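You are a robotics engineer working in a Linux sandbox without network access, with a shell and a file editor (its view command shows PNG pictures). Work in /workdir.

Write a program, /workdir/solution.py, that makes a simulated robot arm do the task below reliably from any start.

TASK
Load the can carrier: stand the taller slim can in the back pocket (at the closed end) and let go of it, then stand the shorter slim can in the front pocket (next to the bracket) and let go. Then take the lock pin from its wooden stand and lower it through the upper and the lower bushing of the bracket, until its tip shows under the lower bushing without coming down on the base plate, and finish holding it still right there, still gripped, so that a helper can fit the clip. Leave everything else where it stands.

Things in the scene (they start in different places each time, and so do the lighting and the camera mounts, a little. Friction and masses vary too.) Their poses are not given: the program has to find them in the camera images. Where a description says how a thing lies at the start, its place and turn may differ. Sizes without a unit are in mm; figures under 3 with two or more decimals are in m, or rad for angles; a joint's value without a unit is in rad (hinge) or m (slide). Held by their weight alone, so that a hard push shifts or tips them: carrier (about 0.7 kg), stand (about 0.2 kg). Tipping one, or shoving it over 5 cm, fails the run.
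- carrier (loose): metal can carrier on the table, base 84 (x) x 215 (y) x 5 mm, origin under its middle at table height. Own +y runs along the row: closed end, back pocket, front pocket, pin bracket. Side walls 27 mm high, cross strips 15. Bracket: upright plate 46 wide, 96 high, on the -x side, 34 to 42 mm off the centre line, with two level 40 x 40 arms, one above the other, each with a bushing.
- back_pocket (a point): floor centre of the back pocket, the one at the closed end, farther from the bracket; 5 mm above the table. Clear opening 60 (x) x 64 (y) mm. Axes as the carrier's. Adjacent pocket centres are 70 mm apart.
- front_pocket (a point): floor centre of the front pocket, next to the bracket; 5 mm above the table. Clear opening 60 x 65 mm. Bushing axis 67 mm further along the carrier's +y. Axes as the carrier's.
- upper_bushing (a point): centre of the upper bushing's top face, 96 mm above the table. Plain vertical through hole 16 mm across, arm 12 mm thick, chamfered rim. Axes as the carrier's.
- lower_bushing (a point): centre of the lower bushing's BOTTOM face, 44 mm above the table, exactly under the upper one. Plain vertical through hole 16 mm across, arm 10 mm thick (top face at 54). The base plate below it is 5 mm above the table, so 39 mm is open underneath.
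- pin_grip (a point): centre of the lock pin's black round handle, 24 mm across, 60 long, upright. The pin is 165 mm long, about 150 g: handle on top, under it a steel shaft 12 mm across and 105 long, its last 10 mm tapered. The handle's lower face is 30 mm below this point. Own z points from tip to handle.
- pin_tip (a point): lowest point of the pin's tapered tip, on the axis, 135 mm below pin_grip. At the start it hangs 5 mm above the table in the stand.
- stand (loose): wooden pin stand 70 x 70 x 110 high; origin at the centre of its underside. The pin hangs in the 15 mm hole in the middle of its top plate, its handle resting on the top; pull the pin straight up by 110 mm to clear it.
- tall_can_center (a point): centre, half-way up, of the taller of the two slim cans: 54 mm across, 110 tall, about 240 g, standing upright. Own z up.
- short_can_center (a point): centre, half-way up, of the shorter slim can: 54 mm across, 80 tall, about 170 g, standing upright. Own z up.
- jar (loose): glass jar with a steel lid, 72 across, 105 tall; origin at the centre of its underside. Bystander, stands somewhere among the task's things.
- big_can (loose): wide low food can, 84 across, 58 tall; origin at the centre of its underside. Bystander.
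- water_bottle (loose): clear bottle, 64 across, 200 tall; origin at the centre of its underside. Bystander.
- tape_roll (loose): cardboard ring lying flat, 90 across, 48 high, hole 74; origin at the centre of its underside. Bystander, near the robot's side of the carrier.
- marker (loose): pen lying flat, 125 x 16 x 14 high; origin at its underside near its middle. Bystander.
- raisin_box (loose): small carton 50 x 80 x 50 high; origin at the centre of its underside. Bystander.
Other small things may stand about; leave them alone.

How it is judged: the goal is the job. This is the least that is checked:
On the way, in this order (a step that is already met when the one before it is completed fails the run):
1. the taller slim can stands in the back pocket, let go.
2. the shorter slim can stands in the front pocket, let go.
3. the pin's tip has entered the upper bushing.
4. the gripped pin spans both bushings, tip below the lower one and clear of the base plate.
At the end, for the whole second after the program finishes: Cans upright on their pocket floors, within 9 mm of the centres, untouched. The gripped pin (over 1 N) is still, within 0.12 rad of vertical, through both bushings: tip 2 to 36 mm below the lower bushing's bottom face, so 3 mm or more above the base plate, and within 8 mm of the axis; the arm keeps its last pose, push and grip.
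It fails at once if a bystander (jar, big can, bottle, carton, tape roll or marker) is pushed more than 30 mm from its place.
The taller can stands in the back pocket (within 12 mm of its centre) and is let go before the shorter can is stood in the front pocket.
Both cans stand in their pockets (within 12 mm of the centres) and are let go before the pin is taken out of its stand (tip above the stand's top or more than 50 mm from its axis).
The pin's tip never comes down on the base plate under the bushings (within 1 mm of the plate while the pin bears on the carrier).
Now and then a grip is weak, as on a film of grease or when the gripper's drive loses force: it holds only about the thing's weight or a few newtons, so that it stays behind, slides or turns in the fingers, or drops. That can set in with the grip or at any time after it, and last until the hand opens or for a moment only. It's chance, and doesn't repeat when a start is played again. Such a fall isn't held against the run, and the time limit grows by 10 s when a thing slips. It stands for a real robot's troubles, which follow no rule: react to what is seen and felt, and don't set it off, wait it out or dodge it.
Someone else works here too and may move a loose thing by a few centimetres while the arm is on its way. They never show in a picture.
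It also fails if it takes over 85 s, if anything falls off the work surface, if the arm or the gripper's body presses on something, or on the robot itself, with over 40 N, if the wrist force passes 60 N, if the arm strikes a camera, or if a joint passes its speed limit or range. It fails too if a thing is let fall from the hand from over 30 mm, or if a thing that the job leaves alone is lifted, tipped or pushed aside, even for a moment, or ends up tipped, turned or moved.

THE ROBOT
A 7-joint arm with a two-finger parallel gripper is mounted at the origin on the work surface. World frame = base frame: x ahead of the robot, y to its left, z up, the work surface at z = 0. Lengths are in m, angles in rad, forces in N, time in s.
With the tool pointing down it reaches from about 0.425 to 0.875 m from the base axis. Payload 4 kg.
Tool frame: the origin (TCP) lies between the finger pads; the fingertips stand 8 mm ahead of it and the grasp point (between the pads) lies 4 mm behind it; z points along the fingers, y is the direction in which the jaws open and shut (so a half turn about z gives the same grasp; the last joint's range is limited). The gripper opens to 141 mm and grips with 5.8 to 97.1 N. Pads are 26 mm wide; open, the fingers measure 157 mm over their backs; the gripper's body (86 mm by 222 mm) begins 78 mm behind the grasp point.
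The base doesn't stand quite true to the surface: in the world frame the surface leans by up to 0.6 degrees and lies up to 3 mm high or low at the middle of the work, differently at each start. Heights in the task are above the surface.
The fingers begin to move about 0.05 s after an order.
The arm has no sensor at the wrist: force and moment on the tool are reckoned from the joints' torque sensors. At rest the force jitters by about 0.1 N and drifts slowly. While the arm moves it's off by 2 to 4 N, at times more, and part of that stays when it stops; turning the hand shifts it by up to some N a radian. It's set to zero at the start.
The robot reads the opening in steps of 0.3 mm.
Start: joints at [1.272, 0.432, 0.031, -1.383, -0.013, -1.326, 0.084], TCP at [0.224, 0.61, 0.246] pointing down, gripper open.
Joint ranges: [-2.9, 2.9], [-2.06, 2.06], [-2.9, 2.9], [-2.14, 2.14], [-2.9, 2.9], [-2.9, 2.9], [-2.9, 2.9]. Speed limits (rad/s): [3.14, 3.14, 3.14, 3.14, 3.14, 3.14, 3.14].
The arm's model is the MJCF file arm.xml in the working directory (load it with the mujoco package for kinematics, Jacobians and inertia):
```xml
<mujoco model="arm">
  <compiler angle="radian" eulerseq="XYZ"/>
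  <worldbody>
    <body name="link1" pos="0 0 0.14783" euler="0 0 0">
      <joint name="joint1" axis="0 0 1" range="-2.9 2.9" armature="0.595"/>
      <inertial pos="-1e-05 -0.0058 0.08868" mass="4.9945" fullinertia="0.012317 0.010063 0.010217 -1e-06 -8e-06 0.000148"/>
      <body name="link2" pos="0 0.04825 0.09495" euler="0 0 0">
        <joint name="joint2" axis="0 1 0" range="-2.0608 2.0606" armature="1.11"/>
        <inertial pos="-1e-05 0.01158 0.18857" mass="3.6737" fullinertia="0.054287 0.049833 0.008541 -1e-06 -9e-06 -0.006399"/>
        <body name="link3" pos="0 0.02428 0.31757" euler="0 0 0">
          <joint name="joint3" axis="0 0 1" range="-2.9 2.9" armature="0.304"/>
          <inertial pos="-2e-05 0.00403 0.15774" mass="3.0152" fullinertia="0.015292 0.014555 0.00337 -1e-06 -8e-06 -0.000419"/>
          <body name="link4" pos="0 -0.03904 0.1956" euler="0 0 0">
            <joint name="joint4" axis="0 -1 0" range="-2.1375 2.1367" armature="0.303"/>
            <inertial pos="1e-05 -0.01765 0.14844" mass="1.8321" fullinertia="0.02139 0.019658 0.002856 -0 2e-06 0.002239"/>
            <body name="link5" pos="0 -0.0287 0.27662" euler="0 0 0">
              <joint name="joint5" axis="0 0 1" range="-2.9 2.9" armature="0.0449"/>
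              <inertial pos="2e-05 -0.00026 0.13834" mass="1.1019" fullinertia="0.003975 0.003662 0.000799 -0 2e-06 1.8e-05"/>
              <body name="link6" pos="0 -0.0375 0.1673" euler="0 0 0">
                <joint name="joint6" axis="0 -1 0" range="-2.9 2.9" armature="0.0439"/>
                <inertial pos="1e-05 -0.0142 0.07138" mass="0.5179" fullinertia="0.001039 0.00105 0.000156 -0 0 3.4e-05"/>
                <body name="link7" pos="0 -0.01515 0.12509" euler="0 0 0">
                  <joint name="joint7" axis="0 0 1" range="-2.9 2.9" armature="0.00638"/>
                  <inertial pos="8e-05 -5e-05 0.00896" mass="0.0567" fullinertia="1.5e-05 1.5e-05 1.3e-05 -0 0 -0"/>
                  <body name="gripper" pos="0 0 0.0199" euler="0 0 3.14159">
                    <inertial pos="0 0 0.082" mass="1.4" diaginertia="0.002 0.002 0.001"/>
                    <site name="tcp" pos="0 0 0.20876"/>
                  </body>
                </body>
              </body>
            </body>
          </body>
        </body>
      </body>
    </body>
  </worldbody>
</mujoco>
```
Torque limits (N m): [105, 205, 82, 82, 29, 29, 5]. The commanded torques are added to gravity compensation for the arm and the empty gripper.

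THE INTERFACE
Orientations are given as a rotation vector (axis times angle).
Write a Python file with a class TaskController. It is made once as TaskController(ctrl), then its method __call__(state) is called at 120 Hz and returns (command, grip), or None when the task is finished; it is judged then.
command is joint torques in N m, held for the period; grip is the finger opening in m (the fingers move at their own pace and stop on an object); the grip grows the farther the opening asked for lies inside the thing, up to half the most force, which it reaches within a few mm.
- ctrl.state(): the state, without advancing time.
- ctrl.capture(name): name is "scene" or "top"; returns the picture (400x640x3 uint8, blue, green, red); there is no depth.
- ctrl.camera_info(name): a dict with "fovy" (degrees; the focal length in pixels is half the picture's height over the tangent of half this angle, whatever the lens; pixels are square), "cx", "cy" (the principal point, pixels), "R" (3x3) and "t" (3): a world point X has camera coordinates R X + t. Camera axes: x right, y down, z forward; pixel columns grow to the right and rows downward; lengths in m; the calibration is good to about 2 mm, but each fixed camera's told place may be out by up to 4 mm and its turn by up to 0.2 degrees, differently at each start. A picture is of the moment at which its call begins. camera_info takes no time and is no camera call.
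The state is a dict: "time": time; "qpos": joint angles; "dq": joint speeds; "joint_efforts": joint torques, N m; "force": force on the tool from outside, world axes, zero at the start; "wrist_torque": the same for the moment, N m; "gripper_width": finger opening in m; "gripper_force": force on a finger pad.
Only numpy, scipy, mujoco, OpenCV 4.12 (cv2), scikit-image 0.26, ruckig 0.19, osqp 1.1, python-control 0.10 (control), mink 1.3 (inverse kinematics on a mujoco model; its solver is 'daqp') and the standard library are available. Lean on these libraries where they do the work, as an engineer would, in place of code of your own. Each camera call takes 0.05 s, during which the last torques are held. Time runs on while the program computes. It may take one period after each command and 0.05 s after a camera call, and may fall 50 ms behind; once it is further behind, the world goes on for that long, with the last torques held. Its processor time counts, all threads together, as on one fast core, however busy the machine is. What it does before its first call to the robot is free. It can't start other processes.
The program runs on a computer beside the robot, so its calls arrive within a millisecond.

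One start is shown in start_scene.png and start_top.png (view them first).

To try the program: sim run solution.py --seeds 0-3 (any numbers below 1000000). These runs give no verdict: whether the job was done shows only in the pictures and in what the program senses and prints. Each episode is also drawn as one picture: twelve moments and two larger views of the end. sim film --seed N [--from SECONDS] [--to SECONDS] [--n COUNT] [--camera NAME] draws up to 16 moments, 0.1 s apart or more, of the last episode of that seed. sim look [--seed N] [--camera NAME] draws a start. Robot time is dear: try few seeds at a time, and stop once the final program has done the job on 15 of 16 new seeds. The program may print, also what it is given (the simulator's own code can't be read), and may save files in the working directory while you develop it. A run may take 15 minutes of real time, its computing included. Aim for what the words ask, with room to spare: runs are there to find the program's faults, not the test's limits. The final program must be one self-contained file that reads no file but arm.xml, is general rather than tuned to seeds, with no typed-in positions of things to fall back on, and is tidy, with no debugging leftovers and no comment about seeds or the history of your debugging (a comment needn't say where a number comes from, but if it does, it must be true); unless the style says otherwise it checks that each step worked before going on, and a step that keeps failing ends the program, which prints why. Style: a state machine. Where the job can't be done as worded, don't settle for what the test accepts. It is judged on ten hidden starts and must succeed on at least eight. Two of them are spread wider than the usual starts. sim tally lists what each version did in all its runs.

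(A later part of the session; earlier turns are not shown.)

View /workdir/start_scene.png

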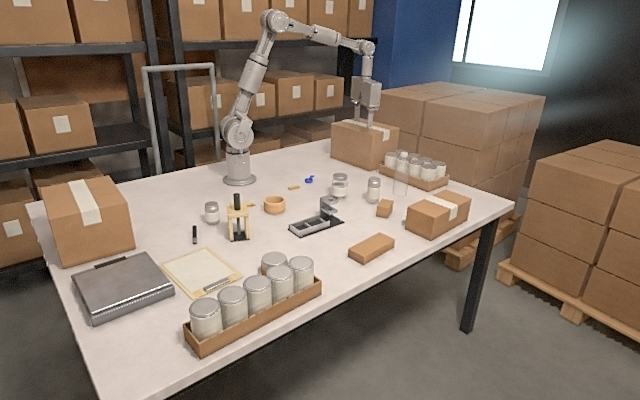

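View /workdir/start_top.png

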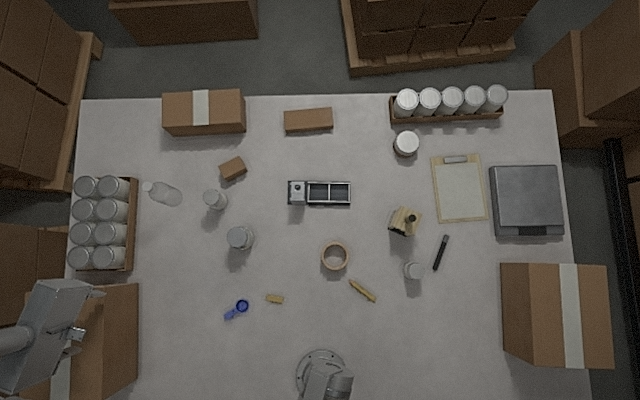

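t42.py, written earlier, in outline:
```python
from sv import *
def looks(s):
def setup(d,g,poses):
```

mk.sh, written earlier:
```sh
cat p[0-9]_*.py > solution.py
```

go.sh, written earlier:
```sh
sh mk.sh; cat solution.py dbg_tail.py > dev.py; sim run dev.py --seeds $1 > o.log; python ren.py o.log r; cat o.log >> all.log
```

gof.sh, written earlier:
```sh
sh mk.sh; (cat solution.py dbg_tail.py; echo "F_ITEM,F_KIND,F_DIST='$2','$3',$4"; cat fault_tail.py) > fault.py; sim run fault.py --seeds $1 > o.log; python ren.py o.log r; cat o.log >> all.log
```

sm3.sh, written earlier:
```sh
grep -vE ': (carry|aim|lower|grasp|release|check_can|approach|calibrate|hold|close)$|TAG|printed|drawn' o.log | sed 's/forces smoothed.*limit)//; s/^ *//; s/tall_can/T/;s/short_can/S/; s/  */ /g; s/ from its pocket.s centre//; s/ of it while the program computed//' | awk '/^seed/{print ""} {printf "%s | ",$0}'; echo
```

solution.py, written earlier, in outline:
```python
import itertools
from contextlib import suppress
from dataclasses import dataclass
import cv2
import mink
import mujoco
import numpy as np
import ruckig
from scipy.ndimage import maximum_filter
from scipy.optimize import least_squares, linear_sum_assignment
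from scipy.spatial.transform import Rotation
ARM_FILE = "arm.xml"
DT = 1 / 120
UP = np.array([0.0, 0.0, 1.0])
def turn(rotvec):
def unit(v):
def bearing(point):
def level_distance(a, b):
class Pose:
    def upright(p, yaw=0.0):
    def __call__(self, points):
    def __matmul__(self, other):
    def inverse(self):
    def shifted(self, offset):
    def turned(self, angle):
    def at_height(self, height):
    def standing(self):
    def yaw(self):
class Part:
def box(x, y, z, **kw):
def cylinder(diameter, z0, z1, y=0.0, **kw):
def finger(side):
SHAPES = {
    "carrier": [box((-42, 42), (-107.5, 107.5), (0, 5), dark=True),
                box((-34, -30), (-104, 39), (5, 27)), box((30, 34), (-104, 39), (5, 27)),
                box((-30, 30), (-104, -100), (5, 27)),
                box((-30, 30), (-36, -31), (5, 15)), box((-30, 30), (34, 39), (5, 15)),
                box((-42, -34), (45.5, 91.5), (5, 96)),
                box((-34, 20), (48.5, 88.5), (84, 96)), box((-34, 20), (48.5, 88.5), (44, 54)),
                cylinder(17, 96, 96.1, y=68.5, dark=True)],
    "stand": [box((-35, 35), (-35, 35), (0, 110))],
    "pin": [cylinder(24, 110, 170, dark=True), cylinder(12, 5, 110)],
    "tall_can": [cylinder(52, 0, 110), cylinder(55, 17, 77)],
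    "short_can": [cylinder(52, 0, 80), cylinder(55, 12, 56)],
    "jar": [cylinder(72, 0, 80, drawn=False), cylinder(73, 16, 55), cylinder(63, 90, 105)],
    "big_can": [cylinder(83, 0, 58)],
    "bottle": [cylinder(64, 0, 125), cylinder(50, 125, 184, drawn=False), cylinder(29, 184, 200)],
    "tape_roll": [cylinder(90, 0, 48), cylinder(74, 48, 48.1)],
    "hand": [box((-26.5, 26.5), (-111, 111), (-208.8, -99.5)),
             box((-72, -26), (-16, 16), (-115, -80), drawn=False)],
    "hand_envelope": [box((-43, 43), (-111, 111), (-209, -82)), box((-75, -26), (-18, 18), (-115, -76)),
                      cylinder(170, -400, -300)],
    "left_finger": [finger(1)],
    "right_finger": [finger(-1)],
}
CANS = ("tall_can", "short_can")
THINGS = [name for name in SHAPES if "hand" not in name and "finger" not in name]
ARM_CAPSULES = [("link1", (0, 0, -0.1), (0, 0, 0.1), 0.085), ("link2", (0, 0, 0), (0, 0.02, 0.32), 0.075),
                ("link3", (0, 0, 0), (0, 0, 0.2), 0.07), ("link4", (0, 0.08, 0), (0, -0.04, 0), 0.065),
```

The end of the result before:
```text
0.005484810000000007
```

```bash
cd /workdir && grep -h 'gof\|F_ITEM' fault.py | head -3; cat fault_tail.py | head -30; sh go.sh 33,38 ; sh sm3.sh
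(cat solution.py dbg_tail.py; cat <<'E'
_Dev = TaskController
class TaskController(_Dev):
    done=False
    def approach(s):
        if s.is_pin and not s.done:
            s.done=True;print('FAULT');s.world.move('pin',s.world.poses['pin'].shifted(np.array([.016,-.016,0])),s.eyes.riders('pin'))
        return (yield from super().approach())
E
) > fault2.py; sim run fault2.py --seeds 38 > o.log; sh sm3.sh; rm -f data/r_*
```

```text
F_ITEM,F_KIND,F_DIST='tall_can','drop',0.05
        if not s.done and s.held is not None and s.item.name==F_ITEM and level_distance(s.arm.tcp.p,s.taken_from.p)>F_DIST:

_Dev = TaskController
class TaskController(_Dev):
    """dev only: imitate a drop or a weak pad reading part-way through a carry"""
    def __call__(s, st):
        if not hasattr(s,'t0'): s.t0=None; s.done=False; s.weak=False
        if s.weak and s.held is None: s.weak=False
        if s.weak: st=dict(st,gripper_force=min(st['gripper_force'],15.))
        if not hasattr(s,'patched'):
            s.patched=True; o=s.arm.sense
            s.arm.sense=lambda x:o(dict(x,gripper_force=min(x['gripper_force'],15.)) if s.weak else x)
        r=super().__call__(st)
        if not s.done and s.held is not None and s.item.name==F_ITEM and level_distance(s.arm.tcp.p,s.taken_from.p)>F_DIST:
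            s.done=True; print('FAULT',F_KIND,st['time'],s.arm.tcp.p*1e3)
            if F_KIND=='drop': s.t0=st['time']
            else: s.weak=True
        if r and s.t0 and st['time']<s.t0+.3: r=(r[0],s.item.width+.004)
        return r

seed 33: ran (50.83 s, 4.81 s) | peaks (: {'wrist_N': 9.75, 'joint_speed': 0.6}; upsets: ['T was moved 18 mm at 10.3 s'] | 11.0 s T: moved while the hand came down | 12.0 s T: has moved 13 mm | 24.0 s T: stands 2 mm | 37.6 s S: stands 2 mm | 49.1 s pin: tip 16 mm below the lower bushing, gripped with 49 N | 49.3 s pin: done, held through both bushings | 
seed 38: ran (50.6 s, 4.83 s) | peaks (: {'wrist_N': 11.29, 'joint_speed': 0.62}; upsets: ['T was moved 34 mm at 4.3 s'] | 9.9 s T: has moved 35 mm | 9.9 s T: moved out of the top camera's sight | 22.0 s T: stands 2 mm | 36.5 s S: stands 2 mm | 48.9 s pin: tip 19 mm below the lower bushing, gripped with 49 N | 49.1 s pin: done, held through both bushings | 2 run | 

seed 38: ran (50.93 s, 4.08 s) | peaks (: {'wrist_N': 13.83, 'joint_speed': 0.59}; upsets: ['T was moved 34 mm at 4.3 s'] | 9.2 s T: has moved 35 mm | 9.2 s T: moved out of the top camera's sight | 21.3 s T: stands 2 mm | 35.7 s S: stands 1 mm | FAULT | 37.4 s pin: has moved 23 mm | 37.4 s pin: moved out of the top camera's sight | 49.2 s pin: tip 19 mm below the lower bushing, gripped with 49 N | 49.4 s pin: done, held through both bushings | 1 run |
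```

```bash
cd /workdir && grep -n "FAULT drop" -B12 all.log | grep -E "seed|FAULT" | tail -12; sh gof.sh 0,6 short_can drop 0.05; sh sm3.sh
```

```text
2776:    FAULT drop 36.8167 [585.8 294.7 191.5]
2869:    FAULT drop 26.6333 [564.2 170.4 193.5]
3647:    FAULT drop 26.3333 [513.3 362.5 194.4]
3677:    FAULT drop 25.9417 [553.  342.4 193.9]
3725:    FAULT drop 45.425 [ 485.  -256.   267.7]
3767:    FAULT drop 41.9417 [ 376.1 -196.1  266.6]
3775-seed 5 drawn, picture: /workdir/pics/film_139_5.png
3776-seed 11 drawn, picture: /workdir/pics/film_139_11.png
3778-seed 0: ran (75.18 s, 4.85 s of it while the program computed)
3787:    FAULT drop 13.2333 [414.6 133.5 212.4]
3825-seed 13: ran (73.0 s, 5.56 s of it while the program computed)
3837:    FAULT drop 13.0417 [ 500.9 -280.7  209.4]

seed 0: ran (40.2 s, 4.88 s) | peaks (: {'wrist_N': 12.76, 'joint_speed': 0.6} | 22.1 s T: stands 4 mm | FAULT drop 27.6167 [514.4 352.9 194.5] | 27.8 s S: the grip is weak | 27.8 s S: set_down | 28.2 s S: let_go | 28.2 s S: slipped out of the fingers | 28.5 s S: search | 37.3 s S: stand_up | 38.6 s S: set_down | 38.6 s S: giving up: there is nowhere within reach to stand it | 
seed 6: ran (45.82 s, 4.87 s) | peaks (: {'wrist_N': 11.93, 'joint_speed': 0.63} | 12.4 s T: the grip is weak | 12.4 s T: set_down | 26.7 s T: stands 1 mm | FAULT drop 32.4917 [555.7 333.7 193.9] | 32.7 s S: the grip is weak | 32.7 s S: set_down | 33.1 s S: let_go | 33.1 s S: slipped out of the fingers | 33.4 s S: search | 42.9 s S: stand_up | 44.2 s S: set_down | 44.3 s S: giving up: there is nowhere within reach to stand it | 2 run |
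```

```bash
cd /workdir && cat > t43.py <<'E'
from t42 import *
import solution as S
np.set_printoptions(precision=3,suppress=True,linewidth=200)
for s in (0,6):
    d,G=looks(s);g=G[-1];E=setup(d,g,g[0][5]);W=E.world
    can=W.poses['short_can'];print(s,g[0][1],can.p,can.R[:,2],'hand',W.poses['hand'].p,hand_angles(W.poses['hand']))
    T=TaskController.__new__(TaskController);T.world=W;T.eyes=E;T.todo=list(ITEMS[1:]);T.held=None
    st=dict(time=0,qpos=g[0][2],dq=np.zeros(7),force=np.zeros(3),gripper_width=.08);T.arm=Arm(st)
    point=can(UP*.06);along=bearing(can.R[:,2])
    for lean,(yaw,sign) in itertools.product((0.8, 0.6, 0.4, 0.2, 0.0), ((along, -1), (along + np.pi, 1))):
        p=hand_pose(point,yaw,sign*lean);q=T.arm.joints_for(p.at_height(HOVER),p);print(lean,sign,round(W.hand_clearance(p,.084,'short_can'),3),p([0,0,-.35]),q)
    for lean in (.77,.97,1.17,1.37):
        print(lean,[sum(T.arm.joints_for(hand_pose([r*np.cos(.3),r*np.sin(.3),.19],y,sg*lean),hand_pose([r*np.cos(.3),r*np.sin(.3),.06],y,sg*lean)) is not None for y in np.arange(18)*np.pi/9 for sg in (-1,1)) for r in (.45,.55,.65,.75)])
E
python t43.py
```

```text
0 35.4583 [0.527 0.223 0.031] [ 0.13  -0.991  0.   ] hand [0.536 0.163 0.111] [-1.442  0.001]
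0.8 -1 -0.042 [ 0.568 -0.086  0.275] [-0.105  0.673  0.001 -1.771  0.88  -1.13   0.763]
0.8 1 -0.042 [ 0.568 -0.086  0.275] [ 0.101  0.744 -0.299 -1.72   1.034 -1.265 -2.48 ]
0.6 -1 -0.025 [ 0.561 -0.033  0.32 ] [-0.001  0.584 -0.001 -1.804  0.735 -0.988  0.949]
0.6 1 -0.025 [ 0.561 -0.033  0.32 ] [-0.008  0.582  0.01  -1.806  0.73  -0.984 -2.188]
0.4 -1 -0.009 [0.553 0.028 0.354] [ 0.123  0.52  -0.002 -1.83   0.536 -0.871  1.195]
0.4 1 -0.018 [0.553 0.028 0.354] [ 0.111  0.517  0.014 -1.833  0.526 -0.867 -1.938]
0.2 -1 0.004 [0.544 0.094 0.374] [ 0.256  0.488 -0.004 -1.849  0.281 -0.8    1.497]
0.2 1 -0.009 [0.544 0.094 0.374] [ 0.241  0.484  0.016 -1.853  0.269 -0.797 -1.634]
0.0 -1 0.017 [0.535 0.163 0.381] [ 0.387  0.489 -0.006 -1.858  0.004 -0.795  1.818]
0.0 1 0.008 [0.535 0.163 0.381] [ 0.37   0.485  0.016 -1.863 -0.01  -0.794 -1.31 ]
0.77 [16, 19, 18, 19]
0.97 [14, 10, 14, 13]
1.17 [9, 9, 9, 10]
1.37 [8, 7, 6, 9]
6 41.0833 [0.617 0.257 0.028] [ 0.175 -0.985  0.   ] hand [0.628 0.198 0.107] [-1.396 -0.199]
0.8 -1 -0.03 [ 0.671 -0.049  0.271] [-0.036  0.801  0.004 -1.501  0.846 -1.207  0.895]
0.8 1 -0.03 [ 0.671 -0.049  0.271] [-0.053  0.796  0.032 -1.506  0.829 -1.196 -2.237]
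0.6 -1 -0.007 [0.662 0.003 0.316] [ 0.055  0.723  0.002 -1.537  0.688 -1.078  1.055]
0.6 1 -0.007 [0.662 0.003 0.316] [ 0.038  0.719  0.028 -1.542  0.671 -1.07  -2.075]
0.4 -1 0.015 [0.651 0.064 0.35 ] [ 0.159  0.668 -0.001 -1.564  0.49  -0.976  1.261]
0.4 1 -0.004 [0.651 0.064 0.35 ] [ 0.143  0.664  0.025 -1.57   0.473 -0.969 -1.868]
0.2 -1 0.034 [0.639 0.129 0.371] [ 0.272  0.64  -0.004 -1.584  0.255 -0.915  1.507]
0.2 1 0.0 [0.639 0.129 0.371] [ 0.255  0.635  0.022 -1.59   0.236 -0.911 -1.62 ]
0.0 -1 0.05 [0.627 0.198 0.378] [ 0.383  0.64  -0.007 -1.594  0.005 -0.908  1.769]
0.0 1 0.031 [0.627 0.198 0.378] [ 0.365  0.635  0.019 -1.6   -0.015 -0.906 -1.357]
0.77 [15, 21, 19, 19]
0.97 [13, 12, 14, 13]
1.17 [10, 10, 8, 7]
1.37 [7, 6, 5, 7]
```

```bash
cd /workdir && sh mk.sh && awk 'length>120' solution.py | wc -l; python -m pyflakes solution.py 2>&1 | head; grep -n -i 'seed\|debug\|todo:' solution.py; sim run solution.py --seeds 200-207 > f1.log; cp f1.log o.log; sh sm3.sh; grep drawn f1.log
```

```text
0
solution.py:725:1: redefinition of unused 'Eyes' from line 384

seed 200: ran (60.43 s, 4.42 s) | peaks (: {'wrist_N': 11.93, 'joint_speed': 0.63} | 15.4 s T: the grip is weak | 15.4 s T: set_down | 32.9 s T: stands 2 mm | 45.6 s S: stands 2 mm | 58.9 s pin: tip 17 mm below the lower bushing, gripped with 49 N | 59.1 s pin: done, held through both bushings | 
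seed 201: ran (57.18 s, 4.54 s) | peaks (: {'wrist_N': 10.07, 'joint_speed': 0.61} | 21.5 s T: stands 2 mm | 26.8 s S: the grip is weak | 26.8 s S: set_down | 42.5 s S: stands 1 mm | 55.7 s pin: tip 17 mm below the lower bushing, gripped with 49 N | 55.9 s pin: done, held through both bushings | 
seed 202: ran (50.42 s, 3.98 s) | peaks (: {'wrist_N': 13.62, 'joint_speed': 0.65} | 22.1 s T: stands 3 mm | 35.7 s S: stands 2 mm | 48.9 s pin: tip 17 mm below the lower bushing, gripped with 49 N | 49.1 s pin: done, held through both bushings | 
seed 203: ran (52.67 s, 4.48 s) | peaks (: {'wrist_N': 11.22, 'joint_speed': 0.59}; upsets: ['T was moved 23 mm at 10.6 s'] | 11.1 s T: moved while the hand came down | 12.8 s T: has moved 24 mm | 24.8 s T: stands 4 mm | 38.5 s S: stands 3 mm | 51.2 s pin: tip 19 mm below the lower bushing, gripped with 48 N | 51.4 s pin: done, held through both bushings | 
seed 204: ran (48.61 s, 4.12 s) | peaks (: {'wrist_N': 11.51, 'joint_speed': 0.59} | 22.0 s T: stands 1 mm | 35.4 s S: stands 2 mm | 47.1 s pin: tip 18 mm below the lower bushing, gripped with 49 N | 47.3 s pin: done, held through both bushings | 
seed 205: ran (52.83 s, 4.22 s) | peaks (: {'wrist_N': 13.62, 'joint_speed': 0.65}; upsets: ['T was moved 21 mm at 10.0 s'] | 10.8 s T: moved while the hand came down | 12.7 s T: has moved 21 mm | 24.8 s T: stands 0 mm | 39.3 s S: stands 1 mm | 51.3 s pin: tip 16 mm below the lower bushing, gripped with 49 N | 51.5 s pin: done, held through both bushings | 
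seed 206: ran (64.03 s, 4.33 s) | peaks (: {'wrist_N': 13.53, 'joint_speed': 0.63}; upsets: ['T was moved 22 mm at 10.2 s'] | 10.8 s T: moved while the hand came down | 11.9 s T: has moved 22 mm | 18.1 s T: the grip is weak | 18.1 s T: set_down | 35.3 s T: stands 1 mm | 49.5 s S: stands 2 mm | 62.5 s pin: tip 22 mm below the lower bushing, gripped with 49 N | 62.7 s pin: done, held through both bushings | 
seed 207: ran (49.77 s, 4.04 s) | peaks (: {'wrist_N': 10.34, 'joint_speed': 0.64}; upsets: ['T was moved 16 mm at 1.4 s'] | 10.0 s T: has moved 16 mm | 23.0 s T: stands 2 mm | 36.1 s S: stands 1 mm | 48.3 s pin: tip 19 mm below the lower bushing, gripped with 49 N | 48.5 s pin: done, held through both bushings | 8 run | 
seed 200 drawn, picture: /workdir/pics/film_166_200.png
seed 201 drawn, picture: /workdir/pics/film_166_201.png
seed 202 drawn, picture: /workdir/pics/film_166_202.png
seed 203 drawn, picture: /workdir/pics/film_166_203.png
seed 204 drawn, picture: /workdir/pics/film_166_204.png
seed 205 drawn, picture: /workdir/pics/film_166_205.png
seed 206 drawn, picture: /workdir/pics/film_166_206.png
seed 207 drawn, picture: /workdir/pics/film_166_207.png
```

```bash
cd /workdir && cat mk.sh; mv p3_bak.py old_eyes.txt; sh mk.sh; python -m pyflakes solution.py; grep -n '^class ' solution.py; wc -l solution.py; awk 'length>120' solution.py | wc -l; cat ve.py; for f in $(grep -oP '(?<=def )\w+' solution.py | sort -u); do [ $(grep -c "\b$f\b" solution.py) -lt 2 ] && echo unused $f; done
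```

View /workdir/pics/film_166_200.png

```text
cat p[0-9]_*.py > solution.py
45:class Pose:
84:class Part:
171:class Outline:
179:class World:
278:class Camera:
302:class Picture:
384:class Eyes:
758:class Arm:
894:class Item:
917:class GiveUp(Exception):
921:class TaskController:
1469 solution.py
0
import pickle,cv2,numpy as np,sys
from solution import *
o=[]
for s in range(int(sys.argv[1]),int(sys.argv[2])):
    d=pickle.load(open(f'data/r{s:02d}.pkl','rb'));c=Camera(d['info']['scene']);c.correct(d['err']['scene'])
    L=[l for l in d['looks'] if l[0]=='scene'][-4:];u=c.project(Pose(*L[-1][5]['carrier'])([0,0,.085]))
    im=cv2.resize(cv2.getRectSubPix(np.mean([l[4] for l in L],0).astype(np.uint8),(76,72),tuple(np.round(u)+.5)),None,fx=6,fy=6,interpolation=2);cv2.putText(im,str(s),(5,20),0,.7,(0,0,255),2);o.append(im)
    G=np.array(d['log']);print(s,'tcp z-carrier %.1f'%((G[-1,3]-L[-1][5]['carrier'][0][2])*1e3),'motion last .2s %.2f mm'%(np.ptp(G[-24:,1:4],axis=0).max()*1e3),'F',G[-1,7:10].round(1))
cv2.imwrite('pics/z.png',np.vstack([np.hstack(o[i:i+4]) for i in range(0,len(o),4)]))
unused __matmul__
```

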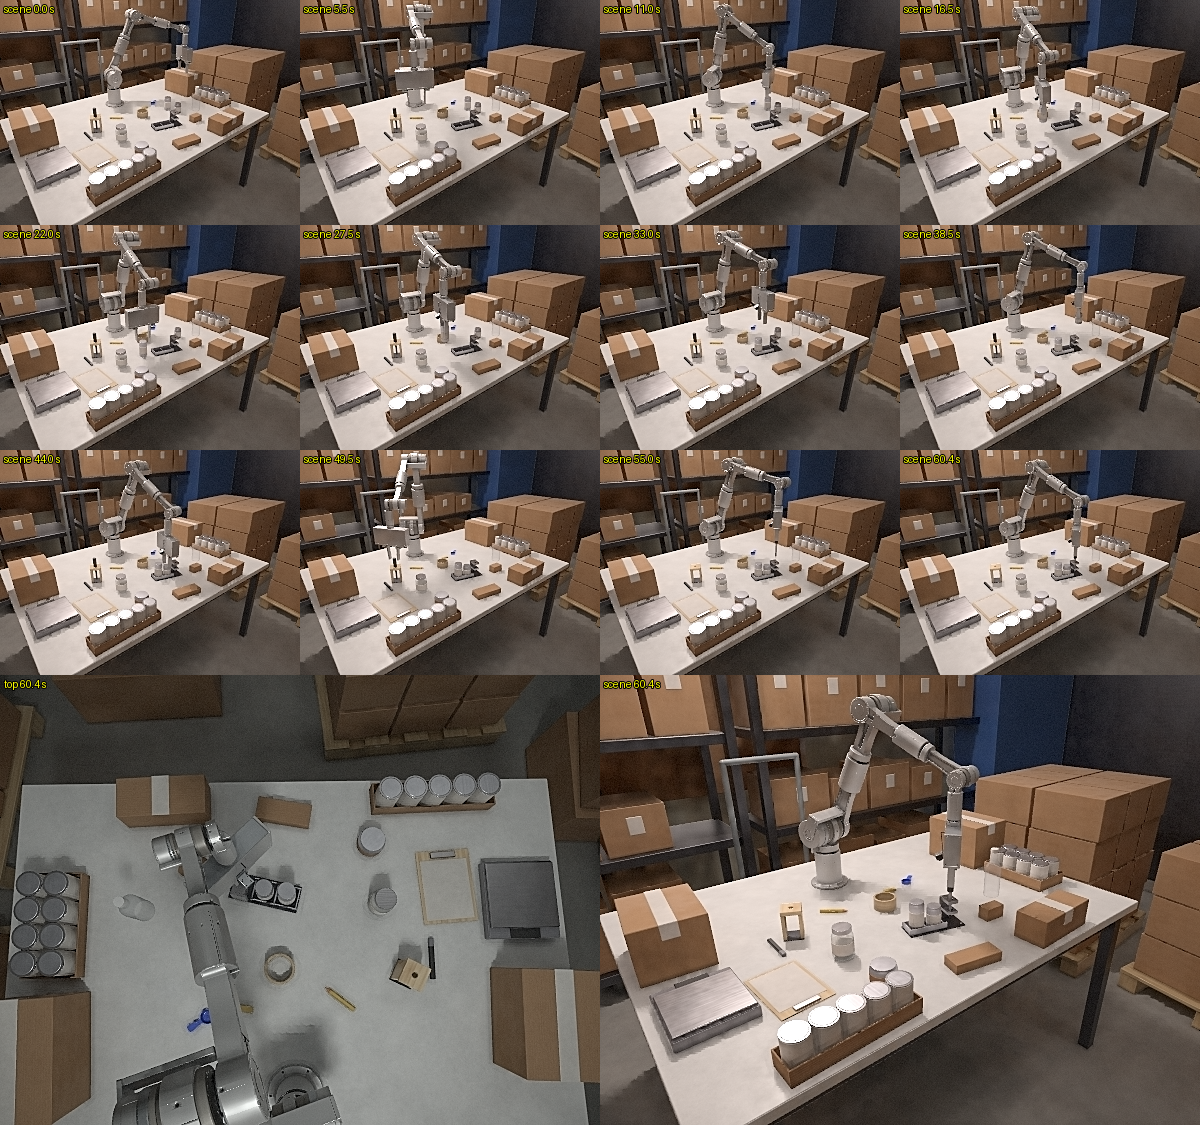

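```bash
cd /workdir && sed -n '/^seed 200: /,/^seed 201/p' f1.log | head -24; md5sum solution.py; sim run solution.py --seeds 208-215 > f2.log; cp f2.log o.log; sh sm3.sh
```

```text
seed 200: ran (60.43 s, 4.42 s of it while the program computed)
  peaks (forces smoothed over 0.04 s; joint_speed as a share of its limit): {'wrist_N': 11.93, 'joint_speed': 0.63}
  printed:
      0.0 s  tall_can: calibrate
      5.2 s  tall_can: approach
     10.1 s  tall_can: grasp
     12.2 s  tall_can: close
     12.6 s  tall_can: carry
     15.4 s  tall_can: the grip is weak
     15.4 s  tall_can: set_down
     17.9 s  tall_can: approach
     20.4 s  tall_can: grasp
     22.9 s  tall_can: close
     23.7 s  tall_can: carry
     26.9 s  tall_can: aim
     27.1 s  tall_can: lower
     30.8 s  tall_can: release
     32.0 s  tall_can: check_can
     32.9 s  tall_can: stands 2 mm from its pocket's centre
     32.9 s  short_can: approach
     34.4 s  short_can: grasp
     36.4 s  short_can: close
     36.9 s  short_can: carry
     39.6 s  short_can: aim
e6cc4f8472ec64580907dea9350d76d0  solution.py

seed 208: ran (50.51 s, 3.75 s) | peaks (: {'wrist_N': 8.86, 'joint_speed': 0.63} | 21.3 s T: stands 1 mm | 35.2 s S: stands 1 mm | 49.0 s pin: tip 15 mm below the lower bushing, gripped with 49 N | 49.2 s pin: done, held through both bushings | 
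seed 209: ran (48.16 s, 4.17 s) | peaks (: {'wrist_N': 10.03, 'joint_speed': 0.65} | 22.2 s T: stands 1 mm | 35.1 s S: stands 1 mm | 46.7 s pin: tip 17 mm below the lower bushing, gripped with 49 N | 46.9 s pin: done, held through both bushings | 
seed 210: ran (53.58 s, 4.35 s) | peaks (: {'wrist_N': 10.37, 'joint_speed': 0.63}; upsets: ['T was moved 23 mm at 10.4 s'] | 11.1 s T: moved while the hand came down | 12.2 s T: has moved 24 mm | 24.6 s T: stands 2 mm | 38.8 s S: stands 0 mm | 52.1 s pin: tip 19 mm below the lower bushing, gripped with 49 N | 52.3 s pin: done, held through both bushings | 
seed 211: ran (51.3 s, 4.01 s) | peaks (: {'wrist_N': 15.52, 'joint_speed': 0.63}; upsets: ['T was moved 22 mm at 10.0 s'] | 10.6 s T: moved while the hand came down | 12.5 s T: has moved 22 mm | 24.2 s T: stands 3 mm | 37.7 s S: stands 3 mm | 49.8 s pin: tip 17 mm below the lower bushing, gripped with 49 N | 50.0 s pin: done, held through both bushings | 
seed 212: ran (53.98 s, 4.12 s) | peaks (: {'wrist_N': 12.16, 'joint_speed': 0.64} | 22.1 s T: stands 2 mm | 26.4 s S: the grip is weak | 26.4 s S: set_down | 40.1 s S: stands 2 mm | 52.5 s pin: tip 21 mm below the lower bushing, gripped with 49 N | 52.7 s pin: done, held through both bushings | 
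seed 213: ran (48.76 s, 4.06 s) | peaks (: {'wrist_N': 11.84, 'joint_speed': 0.64} | 21.2 s T: stands 2 mm | 35.0 s S: stands 1 mm | 47.3 s pin: tip 18 mm below the lower bushing, gripped with 49 N | 47.5 s pin: done, held through both bushings | 
seed 214: ran (47.86 s, 4.12 s) | peaks (: {'wrist_N': 7.91, 'joint_speed': 0.58}; upsets: ['T was moved 24 mm at 1.7 s'] | 9.7 s T: has moved 24 mm | 21.9 s T: stands 2 mm | 35.0 s S: stands 1 mm | 46.4 s pin: tip 18 mm below the lower bushing, gripped with 49 N | 46.6 s pin: done, held through both bushings | 
seed 215: ran (50.02 s, 3.9 s) | peaks (: {'wrist_N': 13.12, 'joint_speed': 0.63}; upsets: ['T was moved 25 mm at 1.3 s'] | 9.9 s T: has moved 25 mm | 22.6 s T: stands 3 mm | 36.1 s S: stands 3 mm | 48.5 s pin: tip 18 mm below the lower bushing, gripped with 49 N | 48.7 s pin: done, held through both bushings | 8 run |
```

```bash
cd /workdir && sim run solution.py --seeds 216-223 > f3.log; cp f3.log o.log; sh sm3.sh; python - <<'E'
import re,cv2,numpy as np
F=re.findall(r'seed (\d+) drawn, picture: (\S+)',open('f2.log').read()+open('f3.log').read())
o=[]
for s,f in F:
    im=cv2.imread(f)[675:,600:][165:295,260:430];im=cv2.resize(im,None,fx=2.8,fy=2.8,interpolation=2);cv2.putText(im,s,(5,20),0,.7,(0,0,255),2);o.append(im)
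cv2.imwrite('pics/z.png',np.vstack([np.hstack(o[i:i+4]) for i in range(0,16,4)]))
E
sim tally | tail -12; md5sum solution.py
```

View /workdir/pics/z.png

```text

seed 216: ran (64.74 s, 4.46 s) | peaks (: {'wrist_N': 12.15, 'joint_speed': 0.64}; upsets: ['T was moved 17 mm at 1.2 s'] | 10.3 s T: has moved 18 mm | 13.2 s T: the grip is weak | 13.2 s T: set_down | 20.3 s T: the grip is weak | 20.3 s T: set_down | 37.6 s T: stands 2 mm | 50.8 s S: stands 2 mm | 63.2 s pin: tip 17 mm below the lower bushing, gripped with 49 N | 63.4 s pin: done, held through both bushings | 
seed 217: ran (50.72 s, 4.03 s) | peaks (: {'wrist_N': 11.37, 'joint_speed': 0.63} | 22.0 s T: stands 3 mm | 36.3 s S: stands 0 mm | 49.2 s pin: tip 16 mm below the lower bushing, gripped with 48 N | 49.4 s pin: done, held through both bushings | 
seed 218: ran (54.89 s, 4.31 s) | peaks (: {'wrist_N': 11.2, 'joint_speed': 0.63}; upsets: ['T was moved 30 mm at 8.6 s'] | 9.7 s T: has moved 31 mm | 13.3 s T: the grip is weak | 13.3 s T: set_down | 27.5 s T: stands 1 mm | 41.5 s S: stands 2 mm | 53.4 s pin: tip 17 mm below the lower bushing, gripped with 49 N | 53.6 s pin: done, held through both bushings | 
seed 219: ran (47.05 s, 4.22 s) | peaks (: {'wrist_N': 17.16, 'joint_speed': 0.61}; upsets: ['T was moved 19 mm at 4.3 s'] | 9.3 s T: has moved 18 mm | 20.7 s T: stands 3 mm | 33.2 s S: stands 4 mm | 45.5 s pin: tip 17 mm below the lower bushing, gripped with 49 N | 45.8 s pin: done, held through both bushings | 
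seed 220: ran (52.56 s, 4.16 s) | peaks (: {'wrist_N': 14.98, 'joint_speed': 0.65} | 20.6 s T: stands 3 mm | 24.7 s S: the grip is weak | 24.7 s S: set_down | 38.3 s S: stands 2 mm | 51.1 s pin: tip 17 mm below the lower bushing, gripped with 49 N | 51.3 s pin: done, held through both bushings | 
seed 221: ran (51.56 s, 4.4 s) | peaks (: {'wrist_N': 10.38, 'joint_speed': 0.66}; upsets: ['T was moved 17 mm at 9.7 s'] | 10.3 s T: has moved 17 mm | 22.8 s T: stands 2 mm | 36.9 s S: stands 1 mm | 50.1 s pin: tip 18 mm below the lower bushing, gripped with 49 N | 50.3 s pin: done, held through both bushings | 
seed 222: ran (57.6 s, 4.28 s) | peaks (: {'wrist_N': 11.31, 'joint_speed': 0.65}; upsets: ['T was moved 31 mm at 9.9 s'] | 10.7 s T: moved while the hand came down | 11.7 s T: has moved 31 mm | 24.2 s T: stands 3 mm | 37.7 s S: stands 2 mm | 42.6 s pin: the grip is weak | 42.6 s pin: set_down | 56.1 s pin: tip 20 mm below the lower bushing, gripped with 49 N | 56.3 s pin: done, held through both bushings | 
seed 223: ran (48.35 s, 4.19 s) | peaks (: {'wrist_N': 11.41, 'joint_speed': 0.63}; upsets: ['T was moved 23 mm at 8.6 s'] | 9.4 s T: has moved 20 mm | 21.8 s T: stands 2 mm | 35.0 s S: stands 2 mm | 46.9 s pin: tip 19 mm below the lower bushing, gripped with 49 N | 47.0 s pin: done, held through both bushings | 8 run | 
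version 18, fault.py: 1 runs, on seeds 36; peak wrist force 10 N, highest fall 0 mm, largest shift of a thing to be left alone 0 mm
version 19, fault.py: 1 runs, on seeds 37; peak wrist force 10 N, highest fall 0 mm, largest shift of a thing to be left alone 0 mm
version 20, fault.py: 1 runs, on seeds 38; peak wrist force 23 N, highest fall 16 mm, largest shift of a thing to be left alone 0 mm
version 21, fault.py: 2 runs, on seeds 0,6; peak wrist force 13 N, highest fall 104 mm, largest shift of a thing to be left alone 0 mm
version 22, fault.py: 2 runs, on seeds 5,11; peak wrist force 13 N, highest fall 113 mm, largest shift of a thing to be left alone 0 mm
version 23, fault.py: 2 runs, on seeds 0,13; peak wrist force 20 N, highest fall 112 mm, largest shift of a thing to be left alone 13 mm
version 24, cap2.py: 12 runs, on seeds 36-47; peak wrist force 5 N, highest fall 0 mm, largest shift of a thing to be left alone 0 mm
version 25, dev.py: 2 runs, on seeds 33,38; peak wrist force 11 N, highest fall 0 mm, largest shift of a thing to be left alone 0 mm
version 26, fault2.py: 1 runs, on seeds 38; peak wrist force 14 N, highest fall 0 mm, largest shift of a thing to be left alone 0 mm
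version 27, fault.py: 2 runs, on seeds 0,6; peak wrist force 13 N, highest fall 106 mm, largest shift of a thing to be left alone 0 mm
version 28, solution.py: 8 runs, on seeds 200-207; peak wrist force 14 N, highest fall 0 mm, largest shift of a thing to be left alone 1 mm
version 29, solution.py as it stands: 16 runs, on seeds 208-223; peak wrist force 17 N, highest fall 0 mm, largest shift of a thing to be left alone 1 mm
e6cc4f8472ec64580907dea9350d76d0  solution.py
```

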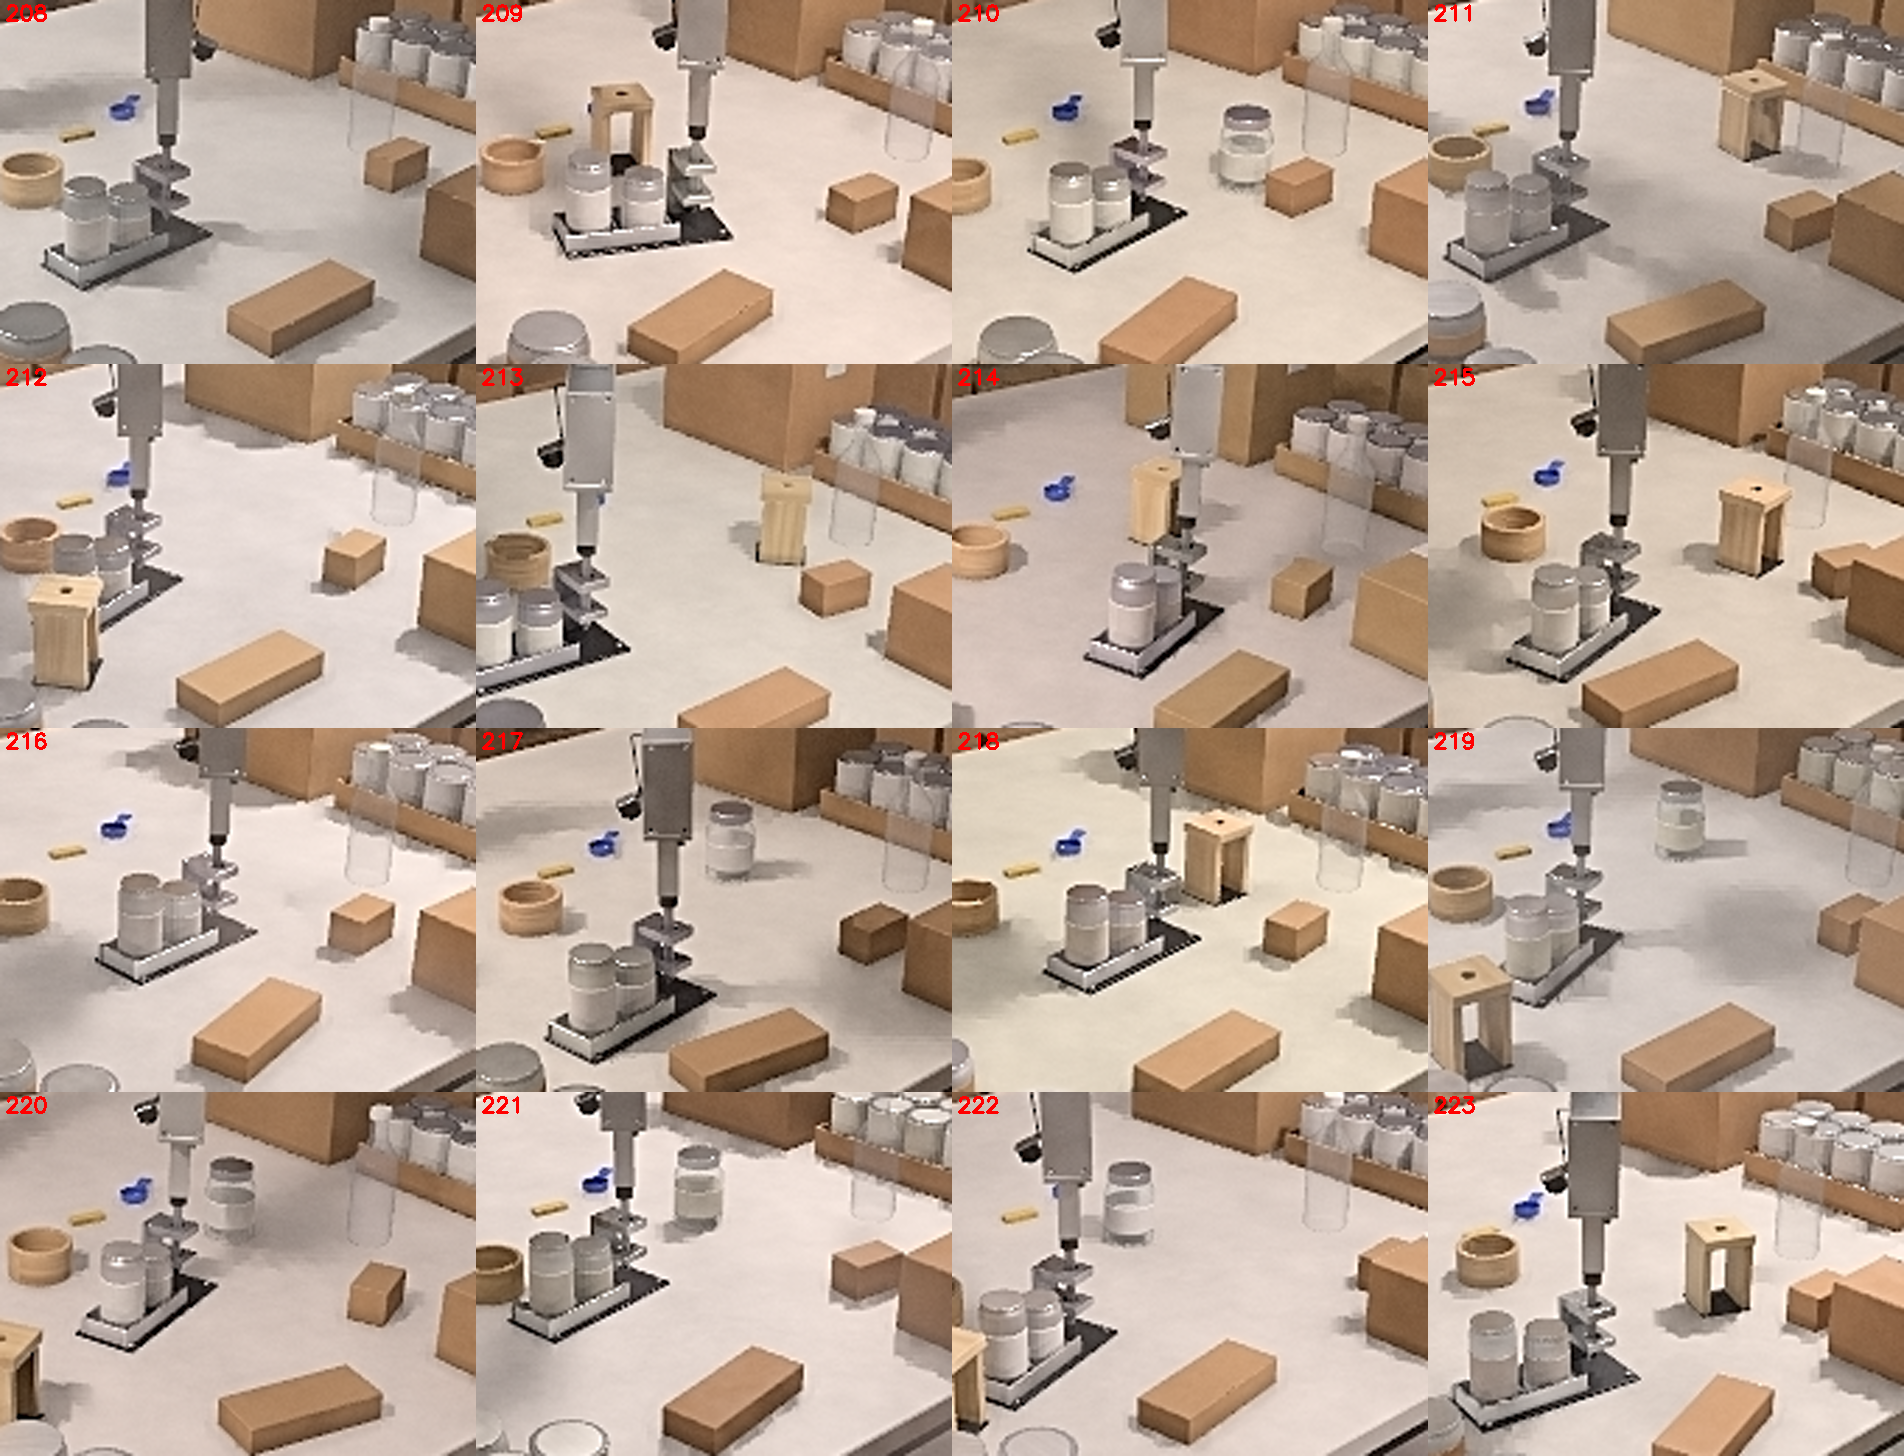

